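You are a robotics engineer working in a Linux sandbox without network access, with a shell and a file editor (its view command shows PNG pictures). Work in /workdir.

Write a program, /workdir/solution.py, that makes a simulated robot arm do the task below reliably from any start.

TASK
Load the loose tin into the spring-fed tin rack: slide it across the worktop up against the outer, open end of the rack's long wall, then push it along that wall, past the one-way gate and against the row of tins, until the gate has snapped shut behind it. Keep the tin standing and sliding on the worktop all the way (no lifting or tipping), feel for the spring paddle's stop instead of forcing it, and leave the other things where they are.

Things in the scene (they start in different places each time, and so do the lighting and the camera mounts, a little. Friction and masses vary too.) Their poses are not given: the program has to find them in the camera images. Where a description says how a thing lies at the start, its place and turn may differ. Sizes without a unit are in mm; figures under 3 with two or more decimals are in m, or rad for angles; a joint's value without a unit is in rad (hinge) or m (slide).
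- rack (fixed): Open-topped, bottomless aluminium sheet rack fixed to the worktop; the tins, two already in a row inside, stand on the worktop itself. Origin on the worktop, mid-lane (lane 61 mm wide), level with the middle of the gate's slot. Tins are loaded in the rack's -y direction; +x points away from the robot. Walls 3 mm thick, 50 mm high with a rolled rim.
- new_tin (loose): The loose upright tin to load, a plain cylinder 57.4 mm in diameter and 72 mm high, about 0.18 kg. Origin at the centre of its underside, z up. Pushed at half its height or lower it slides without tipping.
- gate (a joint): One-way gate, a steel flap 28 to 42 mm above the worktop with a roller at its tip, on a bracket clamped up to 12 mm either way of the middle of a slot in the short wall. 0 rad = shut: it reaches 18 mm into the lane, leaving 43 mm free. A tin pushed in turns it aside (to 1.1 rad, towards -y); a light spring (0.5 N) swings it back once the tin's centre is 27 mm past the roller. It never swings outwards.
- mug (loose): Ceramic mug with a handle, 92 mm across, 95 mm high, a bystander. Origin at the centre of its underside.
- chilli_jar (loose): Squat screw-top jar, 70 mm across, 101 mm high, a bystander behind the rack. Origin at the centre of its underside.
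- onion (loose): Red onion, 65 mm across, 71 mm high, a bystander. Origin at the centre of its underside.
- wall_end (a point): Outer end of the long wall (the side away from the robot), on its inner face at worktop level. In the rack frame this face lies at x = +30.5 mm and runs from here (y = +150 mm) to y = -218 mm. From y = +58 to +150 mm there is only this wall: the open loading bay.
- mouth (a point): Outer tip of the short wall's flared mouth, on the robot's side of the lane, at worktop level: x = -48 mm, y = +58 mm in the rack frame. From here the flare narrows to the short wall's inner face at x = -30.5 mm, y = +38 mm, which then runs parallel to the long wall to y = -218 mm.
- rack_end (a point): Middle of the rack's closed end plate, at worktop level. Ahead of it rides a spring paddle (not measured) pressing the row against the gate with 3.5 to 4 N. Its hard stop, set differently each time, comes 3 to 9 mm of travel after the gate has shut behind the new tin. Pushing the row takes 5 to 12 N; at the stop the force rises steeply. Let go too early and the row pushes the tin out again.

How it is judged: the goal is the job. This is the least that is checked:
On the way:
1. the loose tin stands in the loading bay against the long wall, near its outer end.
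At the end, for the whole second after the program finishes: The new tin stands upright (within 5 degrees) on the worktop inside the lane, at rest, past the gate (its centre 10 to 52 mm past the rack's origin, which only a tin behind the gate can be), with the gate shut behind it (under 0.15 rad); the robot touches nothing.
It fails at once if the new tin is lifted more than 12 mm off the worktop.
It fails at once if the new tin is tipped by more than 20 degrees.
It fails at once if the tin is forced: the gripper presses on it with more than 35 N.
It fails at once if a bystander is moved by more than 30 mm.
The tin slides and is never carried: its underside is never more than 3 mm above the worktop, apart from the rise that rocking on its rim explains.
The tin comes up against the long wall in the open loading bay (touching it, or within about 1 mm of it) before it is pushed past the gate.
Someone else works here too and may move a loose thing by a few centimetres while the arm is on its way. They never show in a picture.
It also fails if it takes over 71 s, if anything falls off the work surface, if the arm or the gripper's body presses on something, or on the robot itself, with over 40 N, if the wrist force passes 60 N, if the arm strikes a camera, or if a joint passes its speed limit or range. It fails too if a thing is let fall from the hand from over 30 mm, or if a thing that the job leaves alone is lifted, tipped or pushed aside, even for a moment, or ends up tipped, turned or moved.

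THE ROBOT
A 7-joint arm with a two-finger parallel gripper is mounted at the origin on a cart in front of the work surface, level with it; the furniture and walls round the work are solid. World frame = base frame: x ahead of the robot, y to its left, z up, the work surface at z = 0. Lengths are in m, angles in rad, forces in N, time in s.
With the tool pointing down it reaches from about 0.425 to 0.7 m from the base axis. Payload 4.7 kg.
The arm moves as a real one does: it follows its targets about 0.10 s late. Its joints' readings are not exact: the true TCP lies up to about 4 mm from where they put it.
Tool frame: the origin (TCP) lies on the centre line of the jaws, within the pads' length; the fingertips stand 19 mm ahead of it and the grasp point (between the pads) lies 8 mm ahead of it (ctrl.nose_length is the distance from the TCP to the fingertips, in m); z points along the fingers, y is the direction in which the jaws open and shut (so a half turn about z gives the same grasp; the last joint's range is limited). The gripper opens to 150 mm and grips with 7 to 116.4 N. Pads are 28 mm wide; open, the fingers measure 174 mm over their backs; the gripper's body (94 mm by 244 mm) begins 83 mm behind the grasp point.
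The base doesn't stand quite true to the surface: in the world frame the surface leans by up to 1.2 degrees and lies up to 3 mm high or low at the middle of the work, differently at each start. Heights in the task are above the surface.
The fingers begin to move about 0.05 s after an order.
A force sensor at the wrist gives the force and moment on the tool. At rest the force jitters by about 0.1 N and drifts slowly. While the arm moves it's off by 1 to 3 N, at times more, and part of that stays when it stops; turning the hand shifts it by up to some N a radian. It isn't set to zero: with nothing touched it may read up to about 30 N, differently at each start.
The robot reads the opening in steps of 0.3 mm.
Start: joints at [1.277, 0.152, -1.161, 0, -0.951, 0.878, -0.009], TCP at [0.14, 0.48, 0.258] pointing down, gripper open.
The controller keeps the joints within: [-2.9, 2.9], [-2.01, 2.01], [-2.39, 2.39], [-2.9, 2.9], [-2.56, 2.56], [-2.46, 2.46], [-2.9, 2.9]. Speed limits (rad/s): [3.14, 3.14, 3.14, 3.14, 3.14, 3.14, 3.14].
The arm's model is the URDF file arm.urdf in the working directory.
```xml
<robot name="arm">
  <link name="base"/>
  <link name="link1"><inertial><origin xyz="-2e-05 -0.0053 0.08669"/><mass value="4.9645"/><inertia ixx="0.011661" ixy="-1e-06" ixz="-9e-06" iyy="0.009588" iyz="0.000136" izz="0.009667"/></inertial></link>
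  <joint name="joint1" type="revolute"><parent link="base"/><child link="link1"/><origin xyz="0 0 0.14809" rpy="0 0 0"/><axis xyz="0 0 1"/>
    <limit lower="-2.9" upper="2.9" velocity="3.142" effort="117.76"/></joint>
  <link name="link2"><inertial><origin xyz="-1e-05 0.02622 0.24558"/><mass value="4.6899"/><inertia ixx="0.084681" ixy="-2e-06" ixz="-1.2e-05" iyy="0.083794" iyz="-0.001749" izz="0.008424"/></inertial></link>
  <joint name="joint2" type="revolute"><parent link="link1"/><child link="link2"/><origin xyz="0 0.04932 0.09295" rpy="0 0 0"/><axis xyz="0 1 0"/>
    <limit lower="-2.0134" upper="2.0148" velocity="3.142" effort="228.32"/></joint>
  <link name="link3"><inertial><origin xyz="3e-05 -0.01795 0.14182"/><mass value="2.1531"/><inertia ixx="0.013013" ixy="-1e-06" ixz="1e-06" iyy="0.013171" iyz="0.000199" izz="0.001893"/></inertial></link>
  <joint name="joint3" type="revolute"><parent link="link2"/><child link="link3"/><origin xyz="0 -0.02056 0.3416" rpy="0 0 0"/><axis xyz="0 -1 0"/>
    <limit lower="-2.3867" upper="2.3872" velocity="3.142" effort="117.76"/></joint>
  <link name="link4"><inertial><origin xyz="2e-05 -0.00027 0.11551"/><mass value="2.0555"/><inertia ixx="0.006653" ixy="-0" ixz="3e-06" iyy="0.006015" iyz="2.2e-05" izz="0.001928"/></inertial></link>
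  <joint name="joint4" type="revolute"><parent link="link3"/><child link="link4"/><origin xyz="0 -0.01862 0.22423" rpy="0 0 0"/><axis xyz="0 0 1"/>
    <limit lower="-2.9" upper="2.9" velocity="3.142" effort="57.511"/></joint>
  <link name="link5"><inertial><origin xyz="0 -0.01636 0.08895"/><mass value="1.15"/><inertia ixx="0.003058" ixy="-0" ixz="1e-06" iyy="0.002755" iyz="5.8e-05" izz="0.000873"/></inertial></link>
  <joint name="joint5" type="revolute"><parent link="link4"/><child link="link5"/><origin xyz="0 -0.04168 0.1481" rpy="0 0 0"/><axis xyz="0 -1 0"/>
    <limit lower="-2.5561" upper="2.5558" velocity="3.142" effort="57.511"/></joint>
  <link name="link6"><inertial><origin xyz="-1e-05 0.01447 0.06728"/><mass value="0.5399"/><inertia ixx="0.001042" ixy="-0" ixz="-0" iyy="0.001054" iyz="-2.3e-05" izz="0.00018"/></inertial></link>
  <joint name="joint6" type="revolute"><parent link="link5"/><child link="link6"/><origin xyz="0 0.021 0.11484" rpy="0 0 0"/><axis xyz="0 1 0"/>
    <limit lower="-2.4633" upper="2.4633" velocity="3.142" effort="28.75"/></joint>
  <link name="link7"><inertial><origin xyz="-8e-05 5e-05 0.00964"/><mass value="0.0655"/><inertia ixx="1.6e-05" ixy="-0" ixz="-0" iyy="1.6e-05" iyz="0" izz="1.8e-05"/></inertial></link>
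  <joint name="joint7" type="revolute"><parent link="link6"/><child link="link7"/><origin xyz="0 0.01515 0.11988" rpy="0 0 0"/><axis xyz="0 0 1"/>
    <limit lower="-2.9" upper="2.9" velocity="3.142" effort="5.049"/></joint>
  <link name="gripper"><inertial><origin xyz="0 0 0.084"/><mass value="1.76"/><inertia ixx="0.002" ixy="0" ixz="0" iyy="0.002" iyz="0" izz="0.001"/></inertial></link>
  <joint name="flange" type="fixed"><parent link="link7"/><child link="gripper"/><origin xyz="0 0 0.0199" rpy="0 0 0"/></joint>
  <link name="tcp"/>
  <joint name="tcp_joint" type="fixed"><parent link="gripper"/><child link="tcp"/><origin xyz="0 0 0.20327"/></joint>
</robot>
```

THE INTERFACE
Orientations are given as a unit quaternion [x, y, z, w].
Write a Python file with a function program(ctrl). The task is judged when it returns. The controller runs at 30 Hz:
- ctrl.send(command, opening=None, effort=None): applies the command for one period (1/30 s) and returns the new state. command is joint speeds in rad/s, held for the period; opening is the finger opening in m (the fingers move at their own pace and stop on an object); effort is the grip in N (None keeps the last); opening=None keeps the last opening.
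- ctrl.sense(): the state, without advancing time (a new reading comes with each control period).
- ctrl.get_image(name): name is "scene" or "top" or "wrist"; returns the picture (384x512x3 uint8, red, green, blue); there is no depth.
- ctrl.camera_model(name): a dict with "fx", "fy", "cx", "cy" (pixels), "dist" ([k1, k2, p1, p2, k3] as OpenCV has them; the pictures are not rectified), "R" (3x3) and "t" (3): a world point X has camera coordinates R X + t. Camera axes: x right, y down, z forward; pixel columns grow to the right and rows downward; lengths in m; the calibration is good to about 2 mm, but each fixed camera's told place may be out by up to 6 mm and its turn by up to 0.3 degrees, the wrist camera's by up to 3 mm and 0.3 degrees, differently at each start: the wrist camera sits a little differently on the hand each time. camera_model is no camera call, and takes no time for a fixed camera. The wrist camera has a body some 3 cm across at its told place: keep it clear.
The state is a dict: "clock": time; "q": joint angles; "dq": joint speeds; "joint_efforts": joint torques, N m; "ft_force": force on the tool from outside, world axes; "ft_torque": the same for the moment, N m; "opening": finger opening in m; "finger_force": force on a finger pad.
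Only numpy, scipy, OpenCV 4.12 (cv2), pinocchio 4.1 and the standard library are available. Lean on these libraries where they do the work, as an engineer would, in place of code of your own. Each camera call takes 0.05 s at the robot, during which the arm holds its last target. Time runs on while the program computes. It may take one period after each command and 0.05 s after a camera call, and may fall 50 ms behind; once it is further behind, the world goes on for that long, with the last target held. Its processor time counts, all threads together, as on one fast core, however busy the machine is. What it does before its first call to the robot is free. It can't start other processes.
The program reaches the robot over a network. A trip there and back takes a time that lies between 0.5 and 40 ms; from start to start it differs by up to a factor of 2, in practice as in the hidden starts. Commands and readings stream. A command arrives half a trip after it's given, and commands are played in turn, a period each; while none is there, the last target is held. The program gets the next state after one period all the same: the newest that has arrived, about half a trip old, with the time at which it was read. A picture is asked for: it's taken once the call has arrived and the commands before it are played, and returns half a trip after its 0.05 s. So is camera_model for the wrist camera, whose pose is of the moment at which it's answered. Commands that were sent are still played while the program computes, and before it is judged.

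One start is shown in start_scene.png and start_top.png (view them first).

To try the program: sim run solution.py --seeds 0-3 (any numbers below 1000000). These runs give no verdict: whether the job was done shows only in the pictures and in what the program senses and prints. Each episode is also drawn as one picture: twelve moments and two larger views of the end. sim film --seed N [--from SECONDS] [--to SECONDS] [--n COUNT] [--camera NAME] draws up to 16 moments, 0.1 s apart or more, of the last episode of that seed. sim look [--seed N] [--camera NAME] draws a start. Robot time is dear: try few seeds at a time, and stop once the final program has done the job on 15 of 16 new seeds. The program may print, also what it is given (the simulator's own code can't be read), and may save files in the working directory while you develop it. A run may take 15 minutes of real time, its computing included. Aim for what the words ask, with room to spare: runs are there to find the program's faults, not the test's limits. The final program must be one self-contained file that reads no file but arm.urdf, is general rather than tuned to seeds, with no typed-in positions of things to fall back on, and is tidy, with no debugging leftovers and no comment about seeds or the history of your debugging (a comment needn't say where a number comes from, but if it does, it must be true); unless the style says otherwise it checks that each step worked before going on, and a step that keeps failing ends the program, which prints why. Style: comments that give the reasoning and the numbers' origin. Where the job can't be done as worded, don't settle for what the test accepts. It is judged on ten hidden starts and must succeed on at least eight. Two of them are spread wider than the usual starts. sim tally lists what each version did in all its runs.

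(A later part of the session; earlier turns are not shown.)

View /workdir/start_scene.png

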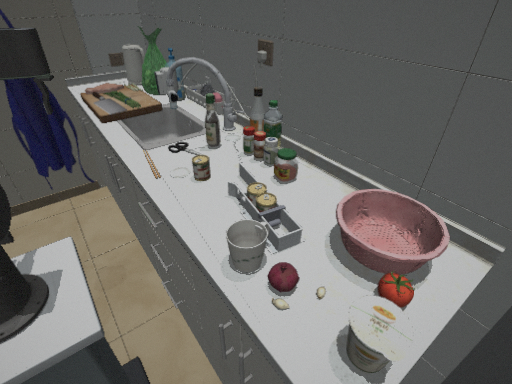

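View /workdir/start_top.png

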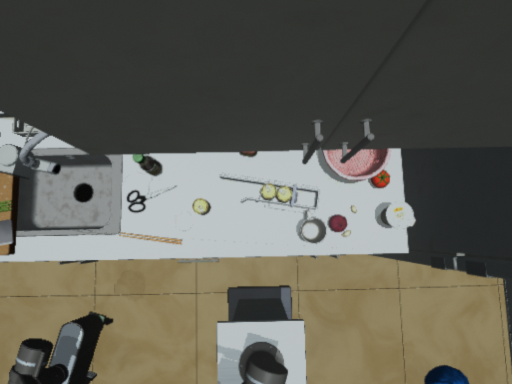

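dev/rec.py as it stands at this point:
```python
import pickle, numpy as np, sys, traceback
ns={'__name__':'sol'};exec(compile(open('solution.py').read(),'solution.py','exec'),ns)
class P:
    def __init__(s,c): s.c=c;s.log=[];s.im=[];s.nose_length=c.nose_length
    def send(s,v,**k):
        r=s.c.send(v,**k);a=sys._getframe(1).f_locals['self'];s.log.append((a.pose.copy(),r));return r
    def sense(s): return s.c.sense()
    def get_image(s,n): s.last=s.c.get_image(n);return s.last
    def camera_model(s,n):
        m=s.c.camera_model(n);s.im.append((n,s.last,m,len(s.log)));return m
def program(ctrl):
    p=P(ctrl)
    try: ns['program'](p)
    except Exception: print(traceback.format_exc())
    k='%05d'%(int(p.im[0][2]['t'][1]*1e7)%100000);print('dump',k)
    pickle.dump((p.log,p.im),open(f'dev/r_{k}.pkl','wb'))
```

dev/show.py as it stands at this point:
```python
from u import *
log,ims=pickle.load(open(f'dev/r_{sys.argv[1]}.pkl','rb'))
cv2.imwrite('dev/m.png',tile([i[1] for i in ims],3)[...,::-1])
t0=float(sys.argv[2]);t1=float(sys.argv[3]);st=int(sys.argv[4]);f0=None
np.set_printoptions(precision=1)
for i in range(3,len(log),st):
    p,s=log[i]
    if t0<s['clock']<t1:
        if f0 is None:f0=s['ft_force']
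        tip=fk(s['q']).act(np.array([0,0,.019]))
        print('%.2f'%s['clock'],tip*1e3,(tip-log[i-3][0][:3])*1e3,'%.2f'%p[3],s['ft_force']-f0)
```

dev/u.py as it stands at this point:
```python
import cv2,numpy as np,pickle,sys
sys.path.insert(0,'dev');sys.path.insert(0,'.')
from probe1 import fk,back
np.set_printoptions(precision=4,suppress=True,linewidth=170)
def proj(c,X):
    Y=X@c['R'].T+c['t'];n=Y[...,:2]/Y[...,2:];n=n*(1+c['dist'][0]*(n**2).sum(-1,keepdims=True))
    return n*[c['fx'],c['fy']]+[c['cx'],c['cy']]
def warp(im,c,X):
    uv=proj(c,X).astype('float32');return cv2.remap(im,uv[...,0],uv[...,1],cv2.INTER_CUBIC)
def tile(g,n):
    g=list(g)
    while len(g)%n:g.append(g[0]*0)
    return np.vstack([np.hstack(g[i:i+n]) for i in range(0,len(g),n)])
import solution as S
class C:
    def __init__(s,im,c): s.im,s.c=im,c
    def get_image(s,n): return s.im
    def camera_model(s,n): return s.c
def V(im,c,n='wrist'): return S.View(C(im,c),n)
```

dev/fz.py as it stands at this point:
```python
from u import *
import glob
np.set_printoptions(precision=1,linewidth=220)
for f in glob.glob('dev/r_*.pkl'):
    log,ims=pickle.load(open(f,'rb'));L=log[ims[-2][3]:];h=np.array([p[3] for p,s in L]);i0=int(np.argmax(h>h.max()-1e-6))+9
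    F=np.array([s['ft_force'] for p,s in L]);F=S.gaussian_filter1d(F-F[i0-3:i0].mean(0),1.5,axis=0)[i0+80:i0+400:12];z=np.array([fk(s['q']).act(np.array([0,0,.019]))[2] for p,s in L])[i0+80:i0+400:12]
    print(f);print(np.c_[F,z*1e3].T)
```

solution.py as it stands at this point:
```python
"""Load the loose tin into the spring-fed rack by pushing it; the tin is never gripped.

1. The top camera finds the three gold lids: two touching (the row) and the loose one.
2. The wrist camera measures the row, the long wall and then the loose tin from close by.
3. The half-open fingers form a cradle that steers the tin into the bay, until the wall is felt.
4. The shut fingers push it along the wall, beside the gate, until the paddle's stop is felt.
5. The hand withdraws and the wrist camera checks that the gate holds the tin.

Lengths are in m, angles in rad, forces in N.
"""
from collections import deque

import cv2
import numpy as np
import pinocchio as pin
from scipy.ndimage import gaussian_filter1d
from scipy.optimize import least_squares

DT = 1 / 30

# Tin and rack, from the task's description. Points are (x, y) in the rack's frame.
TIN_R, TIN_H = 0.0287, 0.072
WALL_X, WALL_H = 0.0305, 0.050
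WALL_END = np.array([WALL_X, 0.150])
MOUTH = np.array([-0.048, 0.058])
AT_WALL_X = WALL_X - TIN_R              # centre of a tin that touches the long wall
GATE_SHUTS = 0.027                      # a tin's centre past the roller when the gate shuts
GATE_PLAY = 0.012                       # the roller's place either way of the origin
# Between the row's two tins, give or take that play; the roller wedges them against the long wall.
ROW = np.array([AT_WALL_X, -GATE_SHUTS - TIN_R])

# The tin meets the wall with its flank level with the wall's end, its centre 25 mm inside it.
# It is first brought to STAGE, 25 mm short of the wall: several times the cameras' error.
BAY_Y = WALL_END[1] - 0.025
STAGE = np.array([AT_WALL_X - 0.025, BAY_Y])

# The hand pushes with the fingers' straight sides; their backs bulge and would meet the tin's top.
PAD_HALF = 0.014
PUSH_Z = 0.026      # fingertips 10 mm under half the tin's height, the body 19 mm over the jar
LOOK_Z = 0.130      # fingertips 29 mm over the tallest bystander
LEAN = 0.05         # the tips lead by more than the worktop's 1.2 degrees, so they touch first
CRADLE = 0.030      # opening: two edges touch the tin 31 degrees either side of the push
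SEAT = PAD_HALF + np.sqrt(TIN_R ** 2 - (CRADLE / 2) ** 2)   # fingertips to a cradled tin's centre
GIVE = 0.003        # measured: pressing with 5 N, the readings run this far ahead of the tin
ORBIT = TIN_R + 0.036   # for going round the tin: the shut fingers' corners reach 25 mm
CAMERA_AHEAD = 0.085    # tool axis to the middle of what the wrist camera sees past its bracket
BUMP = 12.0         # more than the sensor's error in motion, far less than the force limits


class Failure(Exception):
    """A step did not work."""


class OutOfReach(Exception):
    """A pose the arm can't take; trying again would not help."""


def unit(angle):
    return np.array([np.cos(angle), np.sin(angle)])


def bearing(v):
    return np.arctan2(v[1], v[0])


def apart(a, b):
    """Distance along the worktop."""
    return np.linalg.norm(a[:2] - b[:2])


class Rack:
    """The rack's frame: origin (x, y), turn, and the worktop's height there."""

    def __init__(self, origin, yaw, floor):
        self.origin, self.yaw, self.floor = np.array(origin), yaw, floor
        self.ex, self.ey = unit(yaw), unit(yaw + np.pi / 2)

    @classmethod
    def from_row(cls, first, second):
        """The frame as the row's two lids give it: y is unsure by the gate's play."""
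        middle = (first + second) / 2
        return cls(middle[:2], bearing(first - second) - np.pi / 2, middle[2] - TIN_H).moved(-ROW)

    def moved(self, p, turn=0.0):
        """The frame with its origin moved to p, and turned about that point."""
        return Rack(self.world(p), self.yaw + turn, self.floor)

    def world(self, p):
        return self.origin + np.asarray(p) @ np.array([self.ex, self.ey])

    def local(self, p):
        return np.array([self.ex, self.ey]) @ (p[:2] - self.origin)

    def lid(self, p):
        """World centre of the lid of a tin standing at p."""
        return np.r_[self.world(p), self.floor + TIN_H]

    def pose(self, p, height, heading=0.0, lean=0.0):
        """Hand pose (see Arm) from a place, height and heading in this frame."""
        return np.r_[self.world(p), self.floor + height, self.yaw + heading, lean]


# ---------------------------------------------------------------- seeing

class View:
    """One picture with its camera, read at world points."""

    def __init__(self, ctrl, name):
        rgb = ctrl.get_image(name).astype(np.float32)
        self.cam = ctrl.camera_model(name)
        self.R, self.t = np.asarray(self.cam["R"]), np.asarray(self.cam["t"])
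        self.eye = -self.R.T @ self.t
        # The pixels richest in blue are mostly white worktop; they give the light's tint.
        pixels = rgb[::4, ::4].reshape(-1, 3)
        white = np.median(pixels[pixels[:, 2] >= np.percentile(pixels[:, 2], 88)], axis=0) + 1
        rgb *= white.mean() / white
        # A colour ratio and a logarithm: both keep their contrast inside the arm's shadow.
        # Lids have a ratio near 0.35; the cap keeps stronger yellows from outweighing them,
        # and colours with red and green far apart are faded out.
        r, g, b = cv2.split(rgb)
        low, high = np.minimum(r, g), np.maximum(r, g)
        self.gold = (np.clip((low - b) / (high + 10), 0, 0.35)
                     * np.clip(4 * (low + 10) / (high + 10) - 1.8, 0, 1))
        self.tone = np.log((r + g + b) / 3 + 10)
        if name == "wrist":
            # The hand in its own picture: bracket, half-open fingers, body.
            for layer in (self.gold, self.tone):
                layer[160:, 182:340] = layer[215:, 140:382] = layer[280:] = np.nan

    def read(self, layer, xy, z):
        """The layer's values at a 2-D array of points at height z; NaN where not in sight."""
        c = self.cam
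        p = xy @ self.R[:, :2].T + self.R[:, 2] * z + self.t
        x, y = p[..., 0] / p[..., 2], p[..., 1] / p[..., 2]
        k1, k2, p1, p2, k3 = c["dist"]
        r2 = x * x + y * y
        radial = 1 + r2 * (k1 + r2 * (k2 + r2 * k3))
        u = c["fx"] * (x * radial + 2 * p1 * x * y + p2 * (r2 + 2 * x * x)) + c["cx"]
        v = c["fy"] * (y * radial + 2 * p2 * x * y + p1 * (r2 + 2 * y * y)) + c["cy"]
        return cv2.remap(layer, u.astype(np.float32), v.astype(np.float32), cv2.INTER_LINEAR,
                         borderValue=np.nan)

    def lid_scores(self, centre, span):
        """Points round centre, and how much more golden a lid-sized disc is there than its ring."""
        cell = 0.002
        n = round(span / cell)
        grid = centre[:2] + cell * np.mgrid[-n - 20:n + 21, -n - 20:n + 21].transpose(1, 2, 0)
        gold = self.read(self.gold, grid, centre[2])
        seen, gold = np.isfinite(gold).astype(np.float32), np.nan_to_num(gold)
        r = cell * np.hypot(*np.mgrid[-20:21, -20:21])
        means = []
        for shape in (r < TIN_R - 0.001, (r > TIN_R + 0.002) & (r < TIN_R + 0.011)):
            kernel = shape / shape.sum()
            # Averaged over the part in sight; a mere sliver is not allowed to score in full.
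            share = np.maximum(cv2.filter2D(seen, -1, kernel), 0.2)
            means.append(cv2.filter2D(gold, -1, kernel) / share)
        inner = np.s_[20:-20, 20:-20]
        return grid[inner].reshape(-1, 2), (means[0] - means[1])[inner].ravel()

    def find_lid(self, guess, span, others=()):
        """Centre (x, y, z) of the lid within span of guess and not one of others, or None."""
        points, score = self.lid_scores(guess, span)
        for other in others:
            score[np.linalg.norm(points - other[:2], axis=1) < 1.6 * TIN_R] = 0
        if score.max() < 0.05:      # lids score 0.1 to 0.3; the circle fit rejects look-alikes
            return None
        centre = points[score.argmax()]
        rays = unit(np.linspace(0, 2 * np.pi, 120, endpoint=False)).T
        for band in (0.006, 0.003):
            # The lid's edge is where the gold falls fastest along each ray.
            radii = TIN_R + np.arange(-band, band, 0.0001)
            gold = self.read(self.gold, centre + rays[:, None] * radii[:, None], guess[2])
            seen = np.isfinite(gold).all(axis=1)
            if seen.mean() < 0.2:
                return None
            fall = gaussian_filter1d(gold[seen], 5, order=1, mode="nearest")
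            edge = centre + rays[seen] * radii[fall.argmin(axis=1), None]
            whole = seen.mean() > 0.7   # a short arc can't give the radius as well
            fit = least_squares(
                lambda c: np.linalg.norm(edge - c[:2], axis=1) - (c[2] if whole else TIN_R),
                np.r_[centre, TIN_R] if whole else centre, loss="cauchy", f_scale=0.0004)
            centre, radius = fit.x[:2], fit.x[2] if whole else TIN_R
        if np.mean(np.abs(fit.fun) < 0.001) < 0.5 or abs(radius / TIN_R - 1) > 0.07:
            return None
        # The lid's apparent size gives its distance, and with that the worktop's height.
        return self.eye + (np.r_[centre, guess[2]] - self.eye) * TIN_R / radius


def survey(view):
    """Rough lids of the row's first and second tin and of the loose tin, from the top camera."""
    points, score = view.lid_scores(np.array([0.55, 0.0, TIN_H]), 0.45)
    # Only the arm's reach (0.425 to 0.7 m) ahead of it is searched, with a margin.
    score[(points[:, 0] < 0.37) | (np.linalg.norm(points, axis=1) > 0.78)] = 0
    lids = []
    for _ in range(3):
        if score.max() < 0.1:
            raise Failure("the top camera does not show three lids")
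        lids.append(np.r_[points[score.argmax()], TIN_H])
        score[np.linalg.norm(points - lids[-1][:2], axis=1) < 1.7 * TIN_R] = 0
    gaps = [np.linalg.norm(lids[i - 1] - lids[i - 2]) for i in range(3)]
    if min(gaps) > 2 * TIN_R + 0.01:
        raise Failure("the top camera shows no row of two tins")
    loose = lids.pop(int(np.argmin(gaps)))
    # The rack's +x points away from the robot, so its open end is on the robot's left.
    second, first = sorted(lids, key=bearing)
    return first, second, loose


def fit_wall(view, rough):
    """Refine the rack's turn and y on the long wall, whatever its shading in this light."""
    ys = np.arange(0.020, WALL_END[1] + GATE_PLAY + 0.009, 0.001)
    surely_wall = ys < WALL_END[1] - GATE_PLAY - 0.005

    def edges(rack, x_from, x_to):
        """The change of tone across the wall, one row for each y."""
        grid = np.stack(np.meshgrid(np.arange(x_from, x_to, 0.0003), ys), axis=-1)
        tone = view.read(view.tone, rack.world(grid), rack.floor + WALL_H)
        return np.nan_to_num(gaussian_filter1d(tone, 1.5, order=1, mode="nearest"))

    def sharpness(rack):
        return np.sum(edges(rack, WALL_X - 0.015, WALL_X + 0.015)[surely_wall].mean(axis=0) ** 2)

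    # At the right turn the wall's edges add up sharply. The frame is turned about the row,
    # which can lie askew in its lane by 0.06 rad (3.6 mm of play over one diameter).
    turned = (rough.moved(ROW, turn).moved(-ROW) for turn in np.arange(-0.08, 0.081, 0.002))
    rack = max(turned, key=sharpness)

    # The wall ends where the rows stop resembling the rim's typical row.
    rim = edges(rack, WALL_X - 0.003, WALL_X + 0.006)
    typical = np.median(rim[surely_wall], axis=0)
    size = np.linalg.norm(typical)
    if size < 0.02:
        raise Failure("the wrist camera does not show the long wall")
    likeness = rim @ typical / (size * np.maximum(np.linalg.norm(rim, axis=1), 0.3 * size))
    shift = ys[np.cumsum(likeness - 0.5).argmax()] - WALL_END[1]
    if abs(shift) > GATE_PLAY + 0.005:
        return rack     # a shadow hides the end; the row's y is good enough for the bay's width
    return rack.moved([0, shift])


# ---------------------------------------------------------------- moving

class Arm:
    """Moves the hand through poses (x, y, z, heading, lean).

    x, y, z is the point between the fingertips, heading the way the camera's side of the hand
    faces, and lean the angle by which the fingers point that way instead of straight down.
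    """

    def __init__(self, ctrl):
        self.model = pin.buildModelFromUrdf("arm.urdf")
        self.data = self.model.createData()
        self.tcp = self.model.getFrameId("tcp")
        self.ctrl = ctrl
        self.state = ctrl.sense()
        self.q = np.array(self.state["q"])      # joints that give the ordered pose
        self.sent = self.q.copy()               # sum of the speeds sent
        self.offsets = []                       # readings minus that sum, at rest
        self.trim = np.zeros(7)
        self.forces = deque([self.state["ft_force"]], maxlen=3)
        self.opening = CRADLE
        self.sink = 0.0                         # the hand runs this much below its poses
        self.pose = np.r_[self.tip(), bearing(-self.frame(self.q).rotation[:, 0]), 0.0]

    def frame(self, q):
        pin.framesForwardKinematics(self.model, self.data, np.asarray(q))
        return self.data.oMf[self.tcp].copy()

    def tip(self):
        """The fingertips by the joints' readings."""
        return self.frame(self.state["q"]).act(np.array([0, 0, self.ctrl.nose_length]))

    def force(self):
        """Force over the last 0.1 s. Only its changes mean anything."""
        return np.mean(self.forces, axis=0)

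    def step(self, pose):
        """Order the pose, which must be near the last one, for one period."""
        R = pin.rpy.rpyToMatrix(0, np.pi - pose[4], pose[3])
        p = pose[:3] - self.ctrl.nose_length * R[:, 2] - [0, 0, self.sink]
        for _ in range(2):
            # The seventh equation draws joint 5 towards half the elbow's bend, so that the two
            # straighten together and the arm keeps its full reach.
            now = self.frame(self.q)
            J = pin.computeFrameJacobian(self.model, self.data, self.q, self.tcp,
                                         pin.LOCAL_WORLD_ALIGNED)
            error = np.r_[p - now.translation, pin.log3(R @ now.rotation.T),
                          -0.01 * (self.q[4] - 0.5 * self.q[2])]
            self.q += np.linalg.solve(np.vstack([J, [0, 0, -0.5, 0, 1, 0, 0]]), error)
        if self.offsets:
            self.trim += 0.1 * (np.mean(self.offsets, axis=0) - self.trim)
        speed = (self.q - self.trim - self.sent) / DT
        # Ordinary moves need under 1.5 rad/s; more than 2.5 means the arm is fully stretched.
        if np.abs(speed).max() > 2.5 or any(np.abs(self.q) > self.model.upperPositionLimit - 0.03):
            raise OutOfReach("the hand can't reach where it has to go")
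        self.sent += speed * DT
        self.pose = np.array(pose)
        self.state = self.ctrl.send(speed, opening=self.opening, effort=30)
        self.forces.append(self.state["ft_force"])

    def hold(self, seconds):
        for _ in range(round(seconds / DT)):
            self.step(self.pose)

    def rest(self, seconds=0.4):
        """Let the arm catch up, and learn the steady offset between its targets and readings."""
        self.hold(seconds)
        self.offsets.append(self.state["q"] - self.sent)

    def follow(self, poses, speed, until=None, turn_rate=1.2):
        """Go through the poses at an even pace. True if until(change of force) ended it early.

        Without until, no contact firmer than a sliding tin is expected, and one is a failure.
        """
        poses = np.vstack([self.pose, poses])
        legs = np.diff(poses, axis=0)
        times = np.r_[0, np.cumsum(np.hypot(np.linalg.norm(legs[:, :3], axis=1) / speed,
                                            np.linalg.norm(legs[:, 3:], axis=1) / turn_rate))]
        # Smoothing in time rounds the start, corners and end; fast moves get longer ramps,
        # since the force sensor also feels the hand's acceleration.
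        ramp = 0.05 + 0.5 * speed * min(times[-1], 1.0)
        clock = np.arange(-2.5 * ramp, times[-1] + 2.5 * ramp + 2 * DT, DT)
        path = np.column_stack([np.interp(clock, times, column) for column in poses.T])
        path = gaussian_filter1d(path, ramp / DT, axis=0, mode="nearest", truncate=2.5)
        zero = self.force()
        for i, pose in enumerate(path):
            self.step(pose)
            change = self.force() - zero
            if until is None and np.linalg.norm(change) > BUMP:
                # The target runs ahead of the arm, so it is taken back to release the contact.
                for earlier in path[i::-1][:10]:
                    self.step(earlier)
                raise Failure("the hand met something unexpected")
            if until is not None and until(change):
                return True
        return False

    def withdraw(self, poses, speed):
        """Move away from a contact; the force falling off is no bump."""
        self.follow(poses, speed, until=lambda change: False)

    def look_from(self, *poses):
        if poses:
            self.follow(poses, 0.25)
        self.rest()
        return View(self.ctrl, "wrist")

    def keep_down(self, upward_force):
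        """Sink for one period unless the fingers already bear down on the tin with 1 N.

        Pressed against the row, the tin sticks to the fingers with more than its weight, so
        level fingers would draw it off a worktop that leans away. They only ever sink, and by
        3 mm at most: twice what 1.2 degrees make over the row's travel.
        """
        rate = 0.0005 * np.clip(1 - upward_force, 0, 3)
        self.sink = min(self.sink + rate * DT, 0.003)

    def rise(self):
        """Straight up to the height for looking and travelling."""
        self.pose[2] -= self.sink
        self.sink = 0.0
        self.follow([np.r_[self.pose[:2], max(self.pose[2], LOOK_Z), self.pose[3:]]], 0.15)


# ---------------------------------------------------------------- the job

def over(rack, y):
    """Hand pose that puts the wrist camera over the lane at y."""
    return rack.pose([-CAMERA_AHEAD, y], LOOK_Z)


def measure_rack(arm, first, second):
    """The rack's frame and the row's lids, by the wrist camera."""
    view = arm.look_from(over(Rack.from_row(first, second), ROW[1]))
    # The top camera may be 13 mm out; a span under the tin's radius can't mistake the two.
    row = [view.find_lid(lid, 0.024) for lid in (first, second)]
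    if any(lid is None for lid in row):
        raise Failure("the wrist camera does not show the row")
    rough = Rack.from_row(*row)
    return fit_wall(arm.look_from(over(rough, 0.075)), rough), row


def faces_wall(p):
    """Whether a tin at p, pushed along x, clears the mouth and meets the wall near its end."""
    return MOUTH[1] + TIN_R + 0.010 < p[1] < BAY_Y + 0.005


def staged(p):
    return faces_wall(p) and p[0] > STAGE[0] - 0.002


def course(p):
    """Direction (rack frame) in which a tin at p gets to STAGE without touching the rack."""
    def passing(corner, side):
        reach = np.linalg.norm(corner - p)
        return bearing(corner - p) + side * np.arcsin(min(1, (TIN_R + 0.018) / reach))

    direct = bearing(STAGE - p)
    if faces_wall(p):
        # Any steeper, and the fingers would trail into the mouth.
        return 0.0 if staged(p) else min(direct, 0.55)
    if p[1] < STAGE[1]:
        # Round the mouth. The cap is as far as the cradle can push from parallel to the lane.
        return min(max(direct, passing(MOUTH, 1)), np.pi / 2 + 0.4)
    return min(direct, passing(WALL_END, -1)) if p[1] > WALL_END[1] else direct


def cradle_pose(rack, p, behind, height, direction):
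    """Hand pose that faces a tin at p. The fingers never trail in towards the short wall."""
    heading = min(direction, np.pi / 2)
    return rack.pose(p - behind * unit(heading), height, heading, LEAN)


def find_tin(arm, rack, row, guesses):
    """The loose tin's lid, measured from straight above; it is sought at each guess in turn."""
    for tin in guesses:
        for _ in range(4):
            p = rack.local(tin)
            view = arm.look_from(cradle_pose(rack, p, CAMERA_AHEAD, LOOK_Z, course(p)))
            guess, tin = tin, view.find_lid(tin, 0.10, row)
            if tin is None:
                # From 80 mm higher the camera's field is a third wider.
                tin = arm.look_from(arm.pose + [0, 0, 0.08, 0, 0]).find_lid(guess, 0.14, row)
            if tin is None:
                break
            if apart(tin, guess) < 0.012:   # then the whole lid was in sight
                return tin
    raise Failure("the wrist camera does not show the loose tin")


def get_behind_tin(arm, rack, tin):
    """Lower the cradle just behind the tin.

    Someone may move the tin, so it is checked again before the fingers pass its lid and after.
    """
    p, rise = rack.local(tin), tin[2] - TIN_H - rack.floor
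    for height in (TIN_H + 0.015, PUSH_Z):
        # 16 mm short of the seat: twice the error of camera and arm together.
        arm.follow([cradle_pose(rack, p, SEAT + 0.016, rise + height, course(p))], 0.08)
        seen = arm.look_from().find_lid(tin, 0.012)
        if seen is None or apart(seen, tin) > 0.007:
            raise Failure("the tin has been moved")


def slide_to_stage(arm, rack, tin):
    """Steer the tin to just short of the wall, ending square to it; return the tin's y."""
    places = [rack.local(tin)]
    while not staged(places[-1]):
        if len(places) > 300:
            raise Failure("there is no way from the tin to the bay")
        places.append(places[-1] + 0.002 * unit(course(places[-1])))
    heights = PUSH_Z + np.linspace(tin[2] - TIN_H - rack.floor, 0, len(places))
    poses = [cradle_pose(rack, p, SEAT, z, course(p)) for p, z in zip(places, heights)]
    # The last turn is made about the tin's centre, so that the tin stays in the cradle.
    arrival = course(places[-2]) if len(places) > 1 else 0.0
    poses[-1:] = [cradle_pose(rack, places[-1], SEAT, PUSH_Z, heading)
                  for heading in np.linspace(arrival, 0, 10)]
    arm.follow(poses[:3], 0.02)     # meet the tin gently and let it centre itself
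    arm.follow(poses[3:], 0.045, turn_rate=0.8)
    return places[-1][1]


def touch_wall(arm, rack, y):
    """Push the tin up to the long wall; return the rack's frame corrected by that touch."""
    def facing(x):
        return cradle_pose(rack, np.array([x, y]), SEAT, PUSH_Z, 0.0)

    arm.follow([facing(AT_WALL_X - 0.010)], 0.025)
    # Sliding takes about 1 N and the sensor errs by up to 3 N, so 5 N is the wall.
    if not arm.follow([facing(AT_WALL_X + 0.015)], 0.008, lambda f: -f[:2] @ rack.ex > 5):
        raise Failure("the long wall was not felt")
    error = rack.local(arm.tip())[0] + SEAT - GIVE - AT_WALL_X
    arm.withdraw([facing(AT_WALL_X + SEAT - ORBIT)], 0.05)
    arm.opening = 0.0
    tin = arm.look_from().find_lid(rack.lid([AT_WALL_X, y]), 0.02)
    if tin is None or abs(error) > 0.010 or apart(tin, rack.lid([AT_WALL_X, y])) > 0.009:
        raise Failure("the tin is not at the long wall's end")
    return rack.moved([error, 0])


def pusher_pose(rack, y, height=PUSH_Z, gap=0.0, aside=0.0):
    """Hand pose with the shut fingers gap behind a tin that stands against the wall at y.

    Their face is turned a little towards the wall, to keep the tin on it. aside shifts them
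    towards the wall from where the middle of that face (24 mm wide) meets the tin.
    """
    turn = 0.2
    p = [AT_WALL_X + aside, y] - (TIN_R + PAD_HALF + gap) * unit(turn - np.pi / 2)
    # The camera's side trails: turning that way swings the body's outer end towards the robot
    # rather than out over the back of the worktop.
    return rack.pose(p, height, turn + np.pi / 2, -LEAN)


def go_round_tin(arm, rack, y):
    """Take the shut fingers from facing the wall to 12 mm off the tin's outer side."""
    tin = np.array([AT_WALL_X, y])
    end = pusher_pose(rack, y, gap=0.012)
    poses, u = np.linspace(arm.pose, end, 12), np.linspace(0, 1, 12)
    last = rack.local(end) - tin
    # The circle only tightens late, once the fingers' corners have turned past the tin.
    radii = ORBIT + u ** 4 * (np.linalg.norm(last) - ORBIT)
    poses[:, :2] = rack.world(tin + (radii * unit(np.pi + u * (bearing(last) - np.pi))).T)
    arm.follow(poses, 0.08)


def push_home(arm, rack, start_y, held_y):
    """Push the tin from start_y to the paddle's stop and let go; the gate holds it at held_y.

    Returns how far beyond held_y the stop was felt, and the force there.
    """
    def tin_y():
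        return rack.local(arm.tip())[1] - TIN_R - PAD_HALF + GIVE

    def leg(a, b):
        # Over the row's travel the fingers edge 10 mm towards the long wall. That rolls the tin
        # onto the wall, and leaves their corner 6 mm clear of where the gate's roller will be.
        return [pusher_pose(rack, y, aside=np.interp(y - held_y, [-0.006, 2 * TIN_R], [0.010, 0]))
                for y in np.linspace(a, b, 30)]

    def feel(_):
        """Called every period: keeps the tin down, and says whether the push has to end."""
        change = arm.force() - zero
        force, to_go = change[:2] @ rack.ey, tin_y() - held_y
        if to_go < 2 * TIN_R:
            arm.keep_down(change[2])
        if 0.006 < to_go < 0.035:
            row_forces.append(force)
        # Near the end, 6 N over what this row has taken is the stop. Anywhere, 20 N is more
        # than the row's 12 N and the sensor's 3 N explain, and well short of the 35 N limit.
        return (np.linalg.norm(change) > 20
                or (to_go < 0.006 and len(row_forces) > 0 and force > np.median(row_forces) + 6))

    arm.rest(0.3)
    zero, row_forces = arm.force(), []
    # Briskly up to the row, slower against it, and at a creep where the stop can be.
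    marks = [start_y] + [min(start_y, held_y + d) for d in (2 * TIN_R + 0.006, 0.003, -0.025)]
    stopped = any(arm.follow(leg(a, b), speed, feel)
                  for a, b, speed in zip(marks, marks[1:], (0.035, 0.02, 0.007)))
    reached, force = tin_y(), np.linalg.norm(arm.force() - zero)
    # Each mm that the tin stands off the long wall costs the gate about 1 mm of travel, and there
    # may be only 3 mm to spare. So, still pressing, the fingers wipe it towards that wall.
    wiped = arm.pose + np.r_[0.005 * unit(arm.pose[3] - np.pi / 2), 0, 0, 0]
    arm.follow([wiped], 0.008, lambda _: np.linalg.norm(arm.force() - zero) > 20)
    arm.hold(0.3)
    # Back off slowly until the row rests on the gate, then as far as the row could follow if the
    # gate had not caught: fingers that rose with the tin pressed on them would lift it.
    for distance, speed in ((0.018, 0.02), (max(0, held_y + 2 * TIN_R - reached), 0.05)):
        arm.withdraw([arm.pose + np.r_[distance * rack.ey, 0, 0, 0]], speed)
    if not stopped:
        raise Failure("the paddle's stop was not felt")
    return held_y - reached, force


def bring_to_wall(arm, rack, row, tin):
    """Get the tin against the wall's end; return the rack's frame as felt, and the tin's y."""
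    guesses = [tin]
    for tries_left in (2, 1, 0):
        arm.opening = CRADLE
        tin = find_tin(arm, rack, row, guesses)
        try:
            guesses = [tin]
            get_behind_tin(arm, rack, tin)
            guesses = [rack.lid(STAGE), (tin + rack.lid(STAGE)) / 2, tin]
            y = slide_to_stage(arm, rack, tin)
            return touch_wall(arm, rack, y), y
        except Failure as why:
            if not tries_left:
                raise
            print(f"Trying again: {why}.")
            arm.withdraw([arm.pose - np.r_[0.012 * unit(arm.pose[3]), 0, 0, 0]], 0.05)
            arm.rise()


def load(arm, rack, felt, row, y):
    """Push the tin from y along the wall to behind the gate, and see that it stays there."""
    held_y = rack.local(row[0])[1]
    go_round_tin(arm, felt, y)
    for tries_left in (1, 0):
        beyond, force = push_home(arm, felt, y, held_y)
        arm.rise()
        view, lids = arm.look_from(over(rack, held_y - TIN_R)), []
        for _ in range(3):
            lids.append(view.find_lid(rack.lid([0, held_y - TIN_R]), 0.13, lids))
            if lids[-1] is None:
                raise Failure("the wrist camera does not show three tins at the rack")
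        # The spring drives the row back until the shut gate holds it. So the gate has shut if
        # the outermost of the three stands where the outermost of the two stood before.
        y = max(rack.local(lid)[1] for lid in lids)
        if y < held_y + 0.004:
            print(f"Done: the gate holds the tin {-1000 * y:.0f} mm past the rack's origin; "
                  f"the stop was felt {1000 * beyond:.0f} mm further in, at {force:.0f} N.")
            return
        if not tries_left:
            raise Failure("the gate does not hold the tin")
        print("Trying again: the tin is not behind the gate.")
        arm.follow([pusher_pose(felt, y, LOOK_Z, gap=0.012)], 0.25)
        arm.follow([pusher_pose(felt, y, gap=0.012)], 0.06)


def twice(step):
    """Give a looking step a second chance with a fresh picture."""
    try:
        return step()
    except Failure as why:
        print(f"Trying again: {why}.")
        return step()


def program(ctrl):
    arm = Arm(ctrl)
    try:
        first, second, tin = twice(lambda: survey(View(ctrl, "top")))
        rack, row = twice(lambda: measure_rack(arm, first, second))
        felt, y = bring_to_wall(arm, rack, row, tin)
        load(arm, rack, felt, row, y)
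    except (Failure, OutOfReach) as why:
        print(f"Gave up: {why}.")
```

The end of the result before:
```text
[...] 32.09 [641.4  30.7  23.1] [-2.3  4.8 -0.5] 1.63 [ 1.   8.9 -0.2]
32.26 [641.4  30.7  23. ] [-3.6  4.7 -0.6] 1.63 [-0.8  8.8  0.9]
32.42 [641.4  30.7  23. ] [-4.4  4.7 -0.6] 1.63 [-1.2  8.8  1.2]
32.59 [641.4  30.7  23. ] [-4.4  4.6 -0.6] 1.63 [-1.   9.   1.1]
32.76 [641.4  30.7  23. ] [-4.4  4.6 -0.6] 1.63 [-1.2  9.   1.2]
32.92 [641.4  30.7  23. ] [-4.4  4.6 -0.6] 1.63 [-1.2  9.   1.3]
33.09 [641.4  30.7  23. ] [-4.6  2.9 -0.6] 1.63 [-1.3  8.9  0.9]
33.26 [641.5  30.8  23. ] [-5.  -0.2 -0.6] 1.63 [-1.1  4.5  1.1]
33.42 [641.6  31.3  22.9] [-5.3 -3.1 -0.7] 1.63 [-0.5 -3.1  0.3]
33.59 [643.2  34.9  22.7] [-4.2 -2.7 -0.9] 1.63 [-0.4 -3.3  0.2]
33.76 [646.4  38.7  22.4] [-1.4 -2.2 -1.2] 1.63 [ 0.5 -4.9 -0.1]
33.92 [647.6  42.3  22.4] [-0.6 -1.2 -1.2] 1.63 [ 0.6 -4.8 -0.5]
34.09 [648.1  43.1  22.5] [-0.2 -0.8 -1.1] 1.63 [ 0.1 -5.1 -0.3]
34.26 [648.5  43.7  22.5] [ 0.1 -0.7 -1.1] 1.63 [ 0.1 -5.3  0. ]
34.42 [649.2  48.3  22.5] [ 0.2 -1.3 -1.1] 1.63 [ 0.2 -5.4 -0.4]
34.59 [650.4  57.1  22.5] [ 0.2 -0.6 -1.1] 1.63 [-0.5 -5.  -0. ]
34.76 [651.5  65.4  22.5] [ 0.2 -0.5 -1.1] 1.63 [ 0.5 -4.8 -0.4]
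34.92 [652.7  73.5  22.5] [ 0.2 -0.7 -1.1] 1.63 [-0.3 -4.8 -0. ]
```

```bash
cd /workdir; python3 - <<'E'
s=open('solution.py').read()
def rep(a,b):
    global s
    assert s.count(a)==1,(a,s.count(a)); s=s.replace(a,b)
def cut(a,b,new):
    global s
    i=s.index(a);j=s.index(b,i) if b else len(s)
    s=s[:i]+new+s[j:]
cut("    # Each mm that","    # Back off slowly","    wipe(arm, zero)\n")
rep("def push_home(",'''def wipe(arm, zero):
    """Still pressing at the stop, slide the fingers' face towards the long wall.

    Each mm that the tin stands off that wall costs the gate about 1 mm of travel, and there may
    be only 3 mm to spare. Wiping takes the tin to the wall and the fingers away from the gate.
    The joints stick for the first few mm, so the hand is given time to really move.
    """
    across, start = unit(arm.pose[3] - np.pi / 2), arm.tip()
    if arm.follow([arm.pose + np.r_[0.007 * across, 0, 0, 0]], 0.015,
                  lambda _: np.linalg.norm(arm.force() - zero) > FIRMEST):
        return
    for _ in range(12):
        moved = (arm.tip() - start)[:2] @ across
        arm.hold(0.1)
        if moved > 0.0025:
            break


def push_home(''')
rep("BUMP = 12.0 ","FIRMEST = 24.0      # twice the most that the row takes, and well short of the tin's 35 N limit\nBUMP = 12.0 ")
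rep('''is the stop. Anywhere, 20 N is more
        # than the row's 12 N and the sensor's 3 N explain, and well short of the 35 N limit.
        return (np.linalg.norm(change) > 20''','''(twice the sensor's error) is the stop.
        return (np.linalg.norm(change) > FIRMEST''')
rep("leaves their corner 6 mm clear of where the gate's roller will be.","leaves them some 5 mm clear of where the gate's roller will be.")
open('solution.py','w').write(s)
E
rm dev/r_*; sim run dev/rec.py --seeds 10; python3 dev/show.py 65056 31 35 4; sim run solution.py --seeds 100-103
```

```text
seed 10: ran (42.23 s, 0.24 s of it while the program computed)
  peaks (forces smoothed over 0.04 s; joint_speed as a share of its limit): {'wrist_N': 13.92, 'joint_speed': 0.31}
  printed:
    Done: the gate holds the tin 34 mm past the rack's origin; the stop was felt 6 mm further in, at 13 N.
    dump 65056
seed 10 drawn, picture: /workdir/pics/film_25_10.png
1 run
31.02 [641.6  31.5  23. ] [ 0.3  2.  -0.6] 1.63 [0. 0. 0.]
31.16 [641.5  31.   23. ] [ 0.4  2.5 -0.6] 1.63 [-0.2  1.6 -0.1]
31.29 [641.5  30.9  23. ] [ 0.5  3.3 -0.6] 1.63 [ 0.1  3.7 -0.1]
31.43 [641.5  30.8  23. ] [ 0.6  4.1 -0.6] 1.63 [ 0.   5.6 -0.3]
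31.56 [641.5  30.7  23.1] [ 0.8  5.  -0.5] 1.63 [-0.2  7.1 -0.5]
31.69 [641.5  30.7  23.1] [ 0.6  5.  -0.5] 1.63 [ 0.   7.  -0.4]
31.82 [641.5  30.7  23.1] [-0.8  4.9 -0.5] 1.63 [-0.2  7.  -0.6]
31.96 [641.4  30.7  23. ] [-2.8  4.7 -0.6] 1.63 [0.2 6.9 0.4]
32.09 [641.4  30.7  23. ] [-4.9  4.6 -0.6] 1.63 [-0.8  6.8  0.5]
32.23 [641.3  30.7  23. ] [-6.3  4.5 -0.6] 1.63 [-1.1  6.9  0.2]
32.36 [641.3  30.7  23. ] [-6.5  4.5 -0.6] 1.63 [-1.1  6.9  0.2]
32.49 [641.3  30.7  22.9] [-6.5  4.5 -0.7] 1.63 [-1.   6.8  0.2]
32.62 [641.3  30.7  22.9] [-6.5  4.5 -0.7] 1.63 [-1.1  6.8  0.1]
32.76 [641.3  30.7  23. ] [-6.5  4.5 -0.6] 1.63 [-1.   6.9  0.1]
32.89 [641.3  30.7  22.9] [-6.5  4.5 -0.7] 1.63 [-1.   6.8  0.1]
33.02 [641.3  30.7  23. ] [-6.5  4.5 -0.6] 1.63 [-1.   6.8  0.2]
33.16 [641.3  30.7  23. ] [-6.5  4.5 -0.6] 1.63 [-1.1  6.9  0.2]
33.29 [641.3  30.7  22.9] [-6.5  4.5 -0.7] 1.63 [-0.9  6.9  0.1]
33.42 [641.3  30.7  22.9] [-6.5  4.5 -0.7] 1.63 [-1.1  6.8  0. ]
33.56 [641.3  30.7  22.9] [-6.5  4.5 -0.7] 1.63 [-1.   6.9  0. ]
33.69 [641.3  30.7  22.9] [-6.5  4.5 -0.7] 1.63 [-0.9  6.8  0.1]
33.83 [641.3  30.7  22.9] [-6.7  3.4 -0.7] 1.63 [-1.   6.7 -0. ]
33.96 [641.3  30.7  22.9] [-7.   0.8 -0.7] 1.63 [-1.1  5.4  0.1]
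34.09 [641.5  31.   22.9] [-7.1 -1.5 -0.7] 1.63 [-0.4 -0.8 -0.2]
34.23 [642.2  31.6  22.8] [-6.8 -3.5 -0.8] 1.63 [-1.1 -5.5 -0.6]
34.36 [645.9  35.1  22.7] [-3.5 -2.6 -0.9] 1.63 [ 0.2 -5.  -1.1]
34.49 [648.5  38.   22.5] [-1.3 -2.5 -1.1] 1.63 [ 0.9 -7.3 -1.1]
34.62 [649.5  41.3  22.4] [-0.6 -1.6 -1.2] 1.63 [ 0.7 -6.3 -1.2]
34.76 [650.   43.   22.4] [-0.2 -1.  -1.2] 1.63 [ 0.6 -6.8 -1.3]
34.89 [650.2  43.3  22.5] [-0.  -0.7 -1.1] 1.63 [ 0.3 -7.  -1.2]
seed 100: ran (44.81 s, 0.15 s of it while the program computed)
  peaks (forces smoothed over 0.04 s; joint_speed as a share of its limit): {'wrist_N': 14.34, 'joint_speed': 0.31}
  printed:
    Done: the gate holds the tin 19 mm past the rack's origin; the stop was felt 9 mm further in, at 13 N.
seed 101: ran (49.3 s, 0.21 s of it while the program computed)
  peaks (forces smoothed over 0.04 s; joint_speed as a share of its limit): {'wrist_N': 15.68, 'joint_speed': 0.39}
  printed:
    Done: the gate holds the tin 18 mm past the rack's origin; the stop was felt 9 mm further in, at 14 N.
seed 102: ran (47.74 s, 0.19 s of it while the program computed)
  peaks (forces smoothed over 0.04 s; joint_speed as a share of its limit): {'wrist_N': 15.43, 'joint_speed': 0.4}; upsets: ['new_tin was moved 26 mm at 2.6 s']
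  printed:
    Done: the gate holds the tin 22 mm past the rack's origin; the stop was felt 9 mm further in, at 13 N.
seed 103: ran (45.4 s, 0.18 s of it while the program computed)
  peaks (forces smoothed over 0.04 s; joint_speed as a share of its limit): {'wrist_N': 21.94, 'joint_speed': 0.32}; upsets: ['new_tin was moved 18 mm at 1.9 s']
  printed:
    Done: the gate holds the tin 34 mm past the rack's origin; the stop was felt 6 mm further in, at 14 N.
seed 100 drawn, picture: /workdir/pics/film_29_100.png
seed 101 drawn, picture: /workdir/pics/film_29_101.png
seed 102 drawn, picture: /workdir/pics/film_29_102.png
seed 103 drawn, picture: /workdir/pics/film_29_103.png
4 run
```

```bash
cd /workdir; python3 - <<'E'
s=open('solution.py').read()
def rep(a,b):
    global s
    assert s.count(a)==1,(a,s.count(a)); s=s.replace(a,b)
def cut(a,b,new):
    global s
    i=s.index(a);j=s.index(b,i) if b else len(s)
    s=s[:i]+new+s[j:]
rep("self.sink = 0.0                         # the hand runs this much below its poses","self.nudge = np.zeros(3)                # corrections in contact, added to every pose")
rep("- [0, 0, self.sink]","+ self.nudge")
rep("self.sink = min(self.sink + rate * DT, 0.003)\n",'''self.nudge[2] = max(self.nudge[2] - rate * DT, -0.003)

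    def keep_in_line(self, across):
        """Correct the fingertips' error in the direction across, for one period.

        Under load, friction in the joints leaves the hand up to 7 mm off its target. A gain of
        2.5 per second is slow enough for the arm's lag of 0.1 s and the network's.
        """
        error = (self.pose[:2] - self.tip()[:2]) @ across
        self.nudge[:2] = across * np.clip(self.nudge[:2] @ across + 2.5 * error * DT, -0.008, 0.008)
''')
rep('''        self.pose[2] -= self.sink
        self.sink = 0.0
''','''        self.pose[:3] += self.nudge
        self.nudge[:] = 0
''')
cut("def wipe","def bring_to_wall",'''def push_home(arm, rack, start_y, held_y, drift):
    """Push the tin from start_y to the paddle's stop and let go; the gate holds it at held_y.

    Each mm that the tin stands off the long wall costs the gate about 1 mm of travel, and there
    may be only 3 mm to spare. So over the row's travel the fingers drift towards that wall,
    which rolls the tin onto it and takes them out of the gate's way.
    Returns how far beyond held_y the stop was felt, and the force there.
    """
    def tin_y():
        return rack.local(arm.tip())[1] - TIN_R - PAD_HALF + GIVE

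    def leg(a, b):
        return [pusher_pose(rack, y, aside=drift * max(0, 1 - (y - held_y) / (2 * TIN_R)))
                for y in np.linspace(a, b, 30)]

    def feel(_):
        """Called every period: guides the fingers, and says whether the push has to end."""
        change = arm.force() - zero
        force, to_go = change[:2] @ rack.ey, tin_y() - held_y
        if to_go < 2 * TIN_R:
            arm.keep_down(change[2])
            arm.keep_in_line(rack.ex)
        if 0.006 < to_go < 0.035:
            row_forces.append(force)
        # Near the end, 6 N (twice the sensor's error) over what this row has taken is the stop.
        return (np.linalg.norm(change) > FIRMEST
                or (to_go < 0.006 and len(row_forces) > 0 and force > np.median(row_forces) + 6))

    arm.rest(0.3)
    zero, row_forces = arm.force(), []
    # Briskly up to the row, slower against it, and at a creep where the stop can be.
    marks = [start_y] + [min(start_y, held_y + d) for d in (2 * TIN_R + 0.006, 0.003, -0.028)]
    stopped = any(arm.follow(leg(a, b), speed, feel)
                  for a, b, speed in zip(marks, marks[1:], (0.035, 0.02, 0.007)))
    reached, force = tin_y(), np.linalg.norm(arm.force() - zero)
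    arm.hold(0.3)   # time for the gate's light spring
    # Back off slowly until the row rests on the gate, then as far as the row could follow if the
    # gate had not caught: fingers that rose with the tin pressed on them would lift it.
    for distance, speed in ((0.018, 0.02), (max(0, held_y + 2 * TIN_R - reached), 0.05)):
        arm.follow([arm.pose + np.r_[distance * rack.ey, 0, 0, 0]], speed,
                   lambda _: arm.keep_in_line(rack.ex))
    if not stopped:
        raise Failure("the paddle's stop was not felt")
    return held_y - reached, force


''')
rep('''    for tries_left in (1, 0):
        beyond, force = push_home(arm, felt, y, held_y)''','''    # A drift of 10 mm leaves the fingers about 5 mm clear of the shut gate; a second try uses more.
    for drift, tries_left in ((0.010, 1), (0.013, 0)):
        beyond, force = push_home(arm, felt, y, held_y, drift)''')
open('solution.py','w').write(s)
E
cat > dev/fz.py <<'E'
from u import *
import glob
np.set_printoptions(precision=1,linewidth=220)
for f in glob.glob('dev/r_*.pkl'):
    log,ims=pickle.load(open(f,'rb'));L=log[ims[-2][3]:];h=np.array([p[3] for p,s in L]);i0=int(np.argmax(h>h.max()-1e-6))+9;y=h.max()-np.pi/2-.2;R=np.array([S.unit(y),S.unit(y+np.pi/2)])
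    F=np.array([s['ft_force'] for p,s in L]);F=S.gaussian_filter1d(F-F[i0-3:i0].mean(0),1.5,axis=0);T=np.array([fk(s['q']).act(np.array([0,0,.019])) for p,s in L]);P=np.array([p[:2] for p,s in L])
    print(f);print(np.c_[F[:,:2]@R.T,F[:,2],(T[:,:2]-P)@R[0]*1e3,T[:,2]*1e3][i0+90:i0+380:10].T)
E
rm dev/r_*; sim run dev/rec.py --seeds 1,5,10,103; python3 dev/fz.py
```

```text
seed 1: ran (45.34 s, 0.22 s of it while the program computed)
  peaks (forces smoothed over 0.04 s; joint_speed as a share of its limit): {'wrist_N': 17.28, 'joint_speed': 0.4}
  printed:
    Done: the gate holds the tin 26 mm past the rack's origin; the stop was felt 12 mm further in, at 16 N.
    dump 02687
seed 5: ran (41.68 s, 0.17 s of it while the program computed)
  peaks (forces smoothed over 0.04 s; joint_speed as a share of its limit): {'wrist_N': 14.92, 'joint_speed': 0.31}
  printed:
    Done: the gate holds the tin 28 mm past the rack's origin; the stop was felt 3 mm further in, at 13 N.
    dump 06185
seed 10: ran (40.38 s, 0.23 s of it while the program computed)
  peaks (forces smoothed over 0.04 s; joint_speed as a share of its limit): {'wrist_N': 16.61, 'joint_speed': 0.31}
  printed:
    Done: the gate holds the tin 34 mm past the rack's origin; the stop was felt 6 mm further in, at 14 N.
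    dump 65056
seed 103: ran (43.52 s, 0.23 s of it while the program computed)
  peaks (forces smoothed over 0.04 s; joint_speed as a share of its limit): {'wrist_N': 16.06, 'joint_speed': 0.32}; upsets: ['new_tin was moved 18 mm at 1.9 s']
  printed:
    Done: the gate holds the tin 34 mm past the rack's origin; the stop was felt 5 mm further in, at 15 N.
    dump 36563
seed 1 drawn, picture: /workdir/pics/film_33_1.png
seed 5 drawn, picture: /workdir/pics/film_33_5.png
seed 10 drawn, picture: /workdir/pics/film_33_10.png
seed 103 drawn, picture: /workdir/pics/film_33_103.png
4 run
dev/r_02687.pkl
[[-0.5 -0.1  0.1 -0.2 -0.9 -1.9 -2.4 -1.1 -0.8 -1.7 -1.2 -1.8 -2.2 -3.5 -5.1 -6.7 -6.7 -6.3 -6.3 -6.1 -6.  -7.  -7.2 -7.2 -2.4  0.1  0.5  0.   0.6]
 [ 0.8  0.5  0.6  1.3  5.9  6.5  7.4  6.5  6.7  6.7  6.6  6.9  7.2  8.3  9.1 10.  10.1  9.4  9.7  9.6  9.4 13.6 14.5 14.3  3.5  2.2  0.9 -0.2  0.4]
 [ 0.2  0.5  0.3  0.4  1.3  2.7  2.8  1.   1.   1.3  1.   2.1  2.3  3.1  4.3  5.6  6.1  5.4  5.3  5.2  5.   5.9  6.1  6.1  1.  -0.2  0.   0.  -0.4]
 [-0.1 -0.1 -0.1 -0.8 -1.9 -2.8 -1.2  0.5  0.3 -0.2 -0.  -0.2 -0.3 -0.7 -1.1 -1.2 -0.5 -0.2 -0.2 -0.1 -0.2 -0.7 -0.7 -0.7  0.8  5.4  7.1 -4.2 -2.5]
 [23.9 23.9 23.9 23.9 23.9 23.8 23.7 23.5 23.5 23.4 23.4 23.3 23.3 23.3 23.3 23.2 23.2 23.2 23.2 23.2 23.  23.1 23.1 23.1 23.1 23.5 24.1 23.8 23.7]]
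dev/r_65056.pkl
[[-0.   0.2 -0.   0.  -1.  -1.2 -2.1 -1.9 -2.2 -1.2 -0.9 -1.9 -1.6 -1.4 -1.9 -1.9 -1.4 -1.7 -2.1 -3.4 -4.4 -6.6 -2.6 -0.1  0.3 -0.7 -0.1  0.2 -0.3]
 [ 0.6  0.3  0.6  0.9  3.5  6.   6.1  6.7  6.2  5.6  6.2  7.5  7.   7.   6.9  6.8  6.7  6.8  8.6 14.1 15.1 14.7  3.7  0.4  0.1  0.6  0.3  0.   0.1]
 [-0.3 -0.5 -0.3 -0.  -0.4  0.2  0.7  0.4  0.4 -0.3 -0.7  1.4  1.5  1.3  1.4  1.7  1.1  1.   1.   1.9  2.4  4.   1.7  0.  -0.   0.3  0.5  0.3  0.3]
 [ 0.3  0.3  0.3  0.2 -0.3 -0.3 -0.1 -1.3 -2.4 -0.2  1.7  0.9  0.5  0.2 -0.2 -0.6 -1.  -1.4 -1.8 -2.3 -2.3 -2.2  0.1  4.7  7.1 -1.1 -2.2  0.9  0.6]
 [23.6 23.6 23.6 23.5 23.5 23.5 23.4 23.3 23.3 23.3 23.3 23.2 23.1 23.1 23.1 23.1 23.1 23.  23.  23.  23.  22.9 22.8 22.5 22.5 22.3 22.6 22.4 22.4]]
dev/r_36563.pkl
[[ 0.2  0.7  0.3  0.5 -0.7 -0.3 -2.3 -2.8 -2.4 -2.5 -0.5 -0.7 -1.2 -1.4 -1.5 -2.2 -3.  -3.6 -3.9 -4.8 -5.5 -5.4 -4.4 -1.3  0.7 -0.2 -0.  -0.3  0.5]
 [ 0.1  0.1  0.1  0.6  5.6  5.6  6.6  7.3  7.3  7.2  7.1  6.4  6.6  6.8  6.6  7.1  7.7  8.2  8.8 11.6 14.4 14.3  8.1  2.5  0.3  0.  -0.2  0.3  0.3]
 [-0.8 -1.  -0.4 -0.2  0.4  1.   1.6  2.4  2.2  2.1  0.7  1.4  1.1  1.2  1.3  2.   2.5  3.1  3.6  4.3  4.9  4.8  3.6  0.9 -0.3 -0.3 -0.6  0.2 -0.5]
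 [-0.1 -0.1 -0.  -0.3 -1.5 -3.7 -4.5 -1.8 -1.8 -1.9 -0.6 -0.8 -0.6 -0.8 -0.9 -1.3 -1.7 -2.1 -2.5 -3.  -3.2 -3.2 -3.   2.   8.5  0.1 -1.5 -3.5  1.3]
 [21.6 21.6 21.6 21.6 21.6 21.6 21.5 21.4 21.3 21.3 21.3 21.3 21.3 21.3 21.3 21.3 21.3 21.3 21.2 21.3 21.3 21.3 21.2 21.3 21.5 21.4 21.6 21.4 21.4]]
dev/r_06185.pkl
[[ 0.6  0.   0.1 -0.9 -1.2 -2.2 -0.5 -0.9 -0.9 -0.2 -0.3 -0.3 -1.  -1.2 -1.2 -1.2 -1.2 -1.9 -2.5 -2.5 -2.9 -0.  -0.   0.3 -0.3  0.7 -0.3  0.2  0.6]
 [ 0.8  0.9  1.   4.2  6.3  6.1  6.1  6.5  6.4  6.5  6.6  6.6  6.8  7.1  6.7  6.6  7.4 12.4 14.5 14.3  6.5  0.6  0.4 -0.2  0.6  0.7  0.4  0.6  0.4]
 [-0.7 -0.6 -0.3 -0.4 -0.8 -1.3 -1.5  0.3  0.1  0.4  0.3  0.2  0.1  0.2 -0.4 -0.4 -0.8  2.5  2.9  2.7  3.2  0.8 -0.2  0.  -0.9 -0.1  0.1 -0.3 -0.9]
 [ 0.   0.   0.1 -0.4 -0.7 -0.3  0.9  0.5  0.1  0.1  0.1  0.1  0.  -0.3 -0.7 -1.1 -1.5 -1.9 -2.1 -2.1 -1.8  4.6  7.   0.1 -5.   2.1  0.8  0.2 -0.9]
 [21.7 21.7 21.7 21.7 21.6 21.5 21.5 21.3 21.2 21.1 21.  20.9 20.9 20.8 20.8 20.7 20.7 20.5 20.5 20.5 20.3 19.6 19.6 19.3 19.3 19.5 19.4 19.4 21.1]]
```

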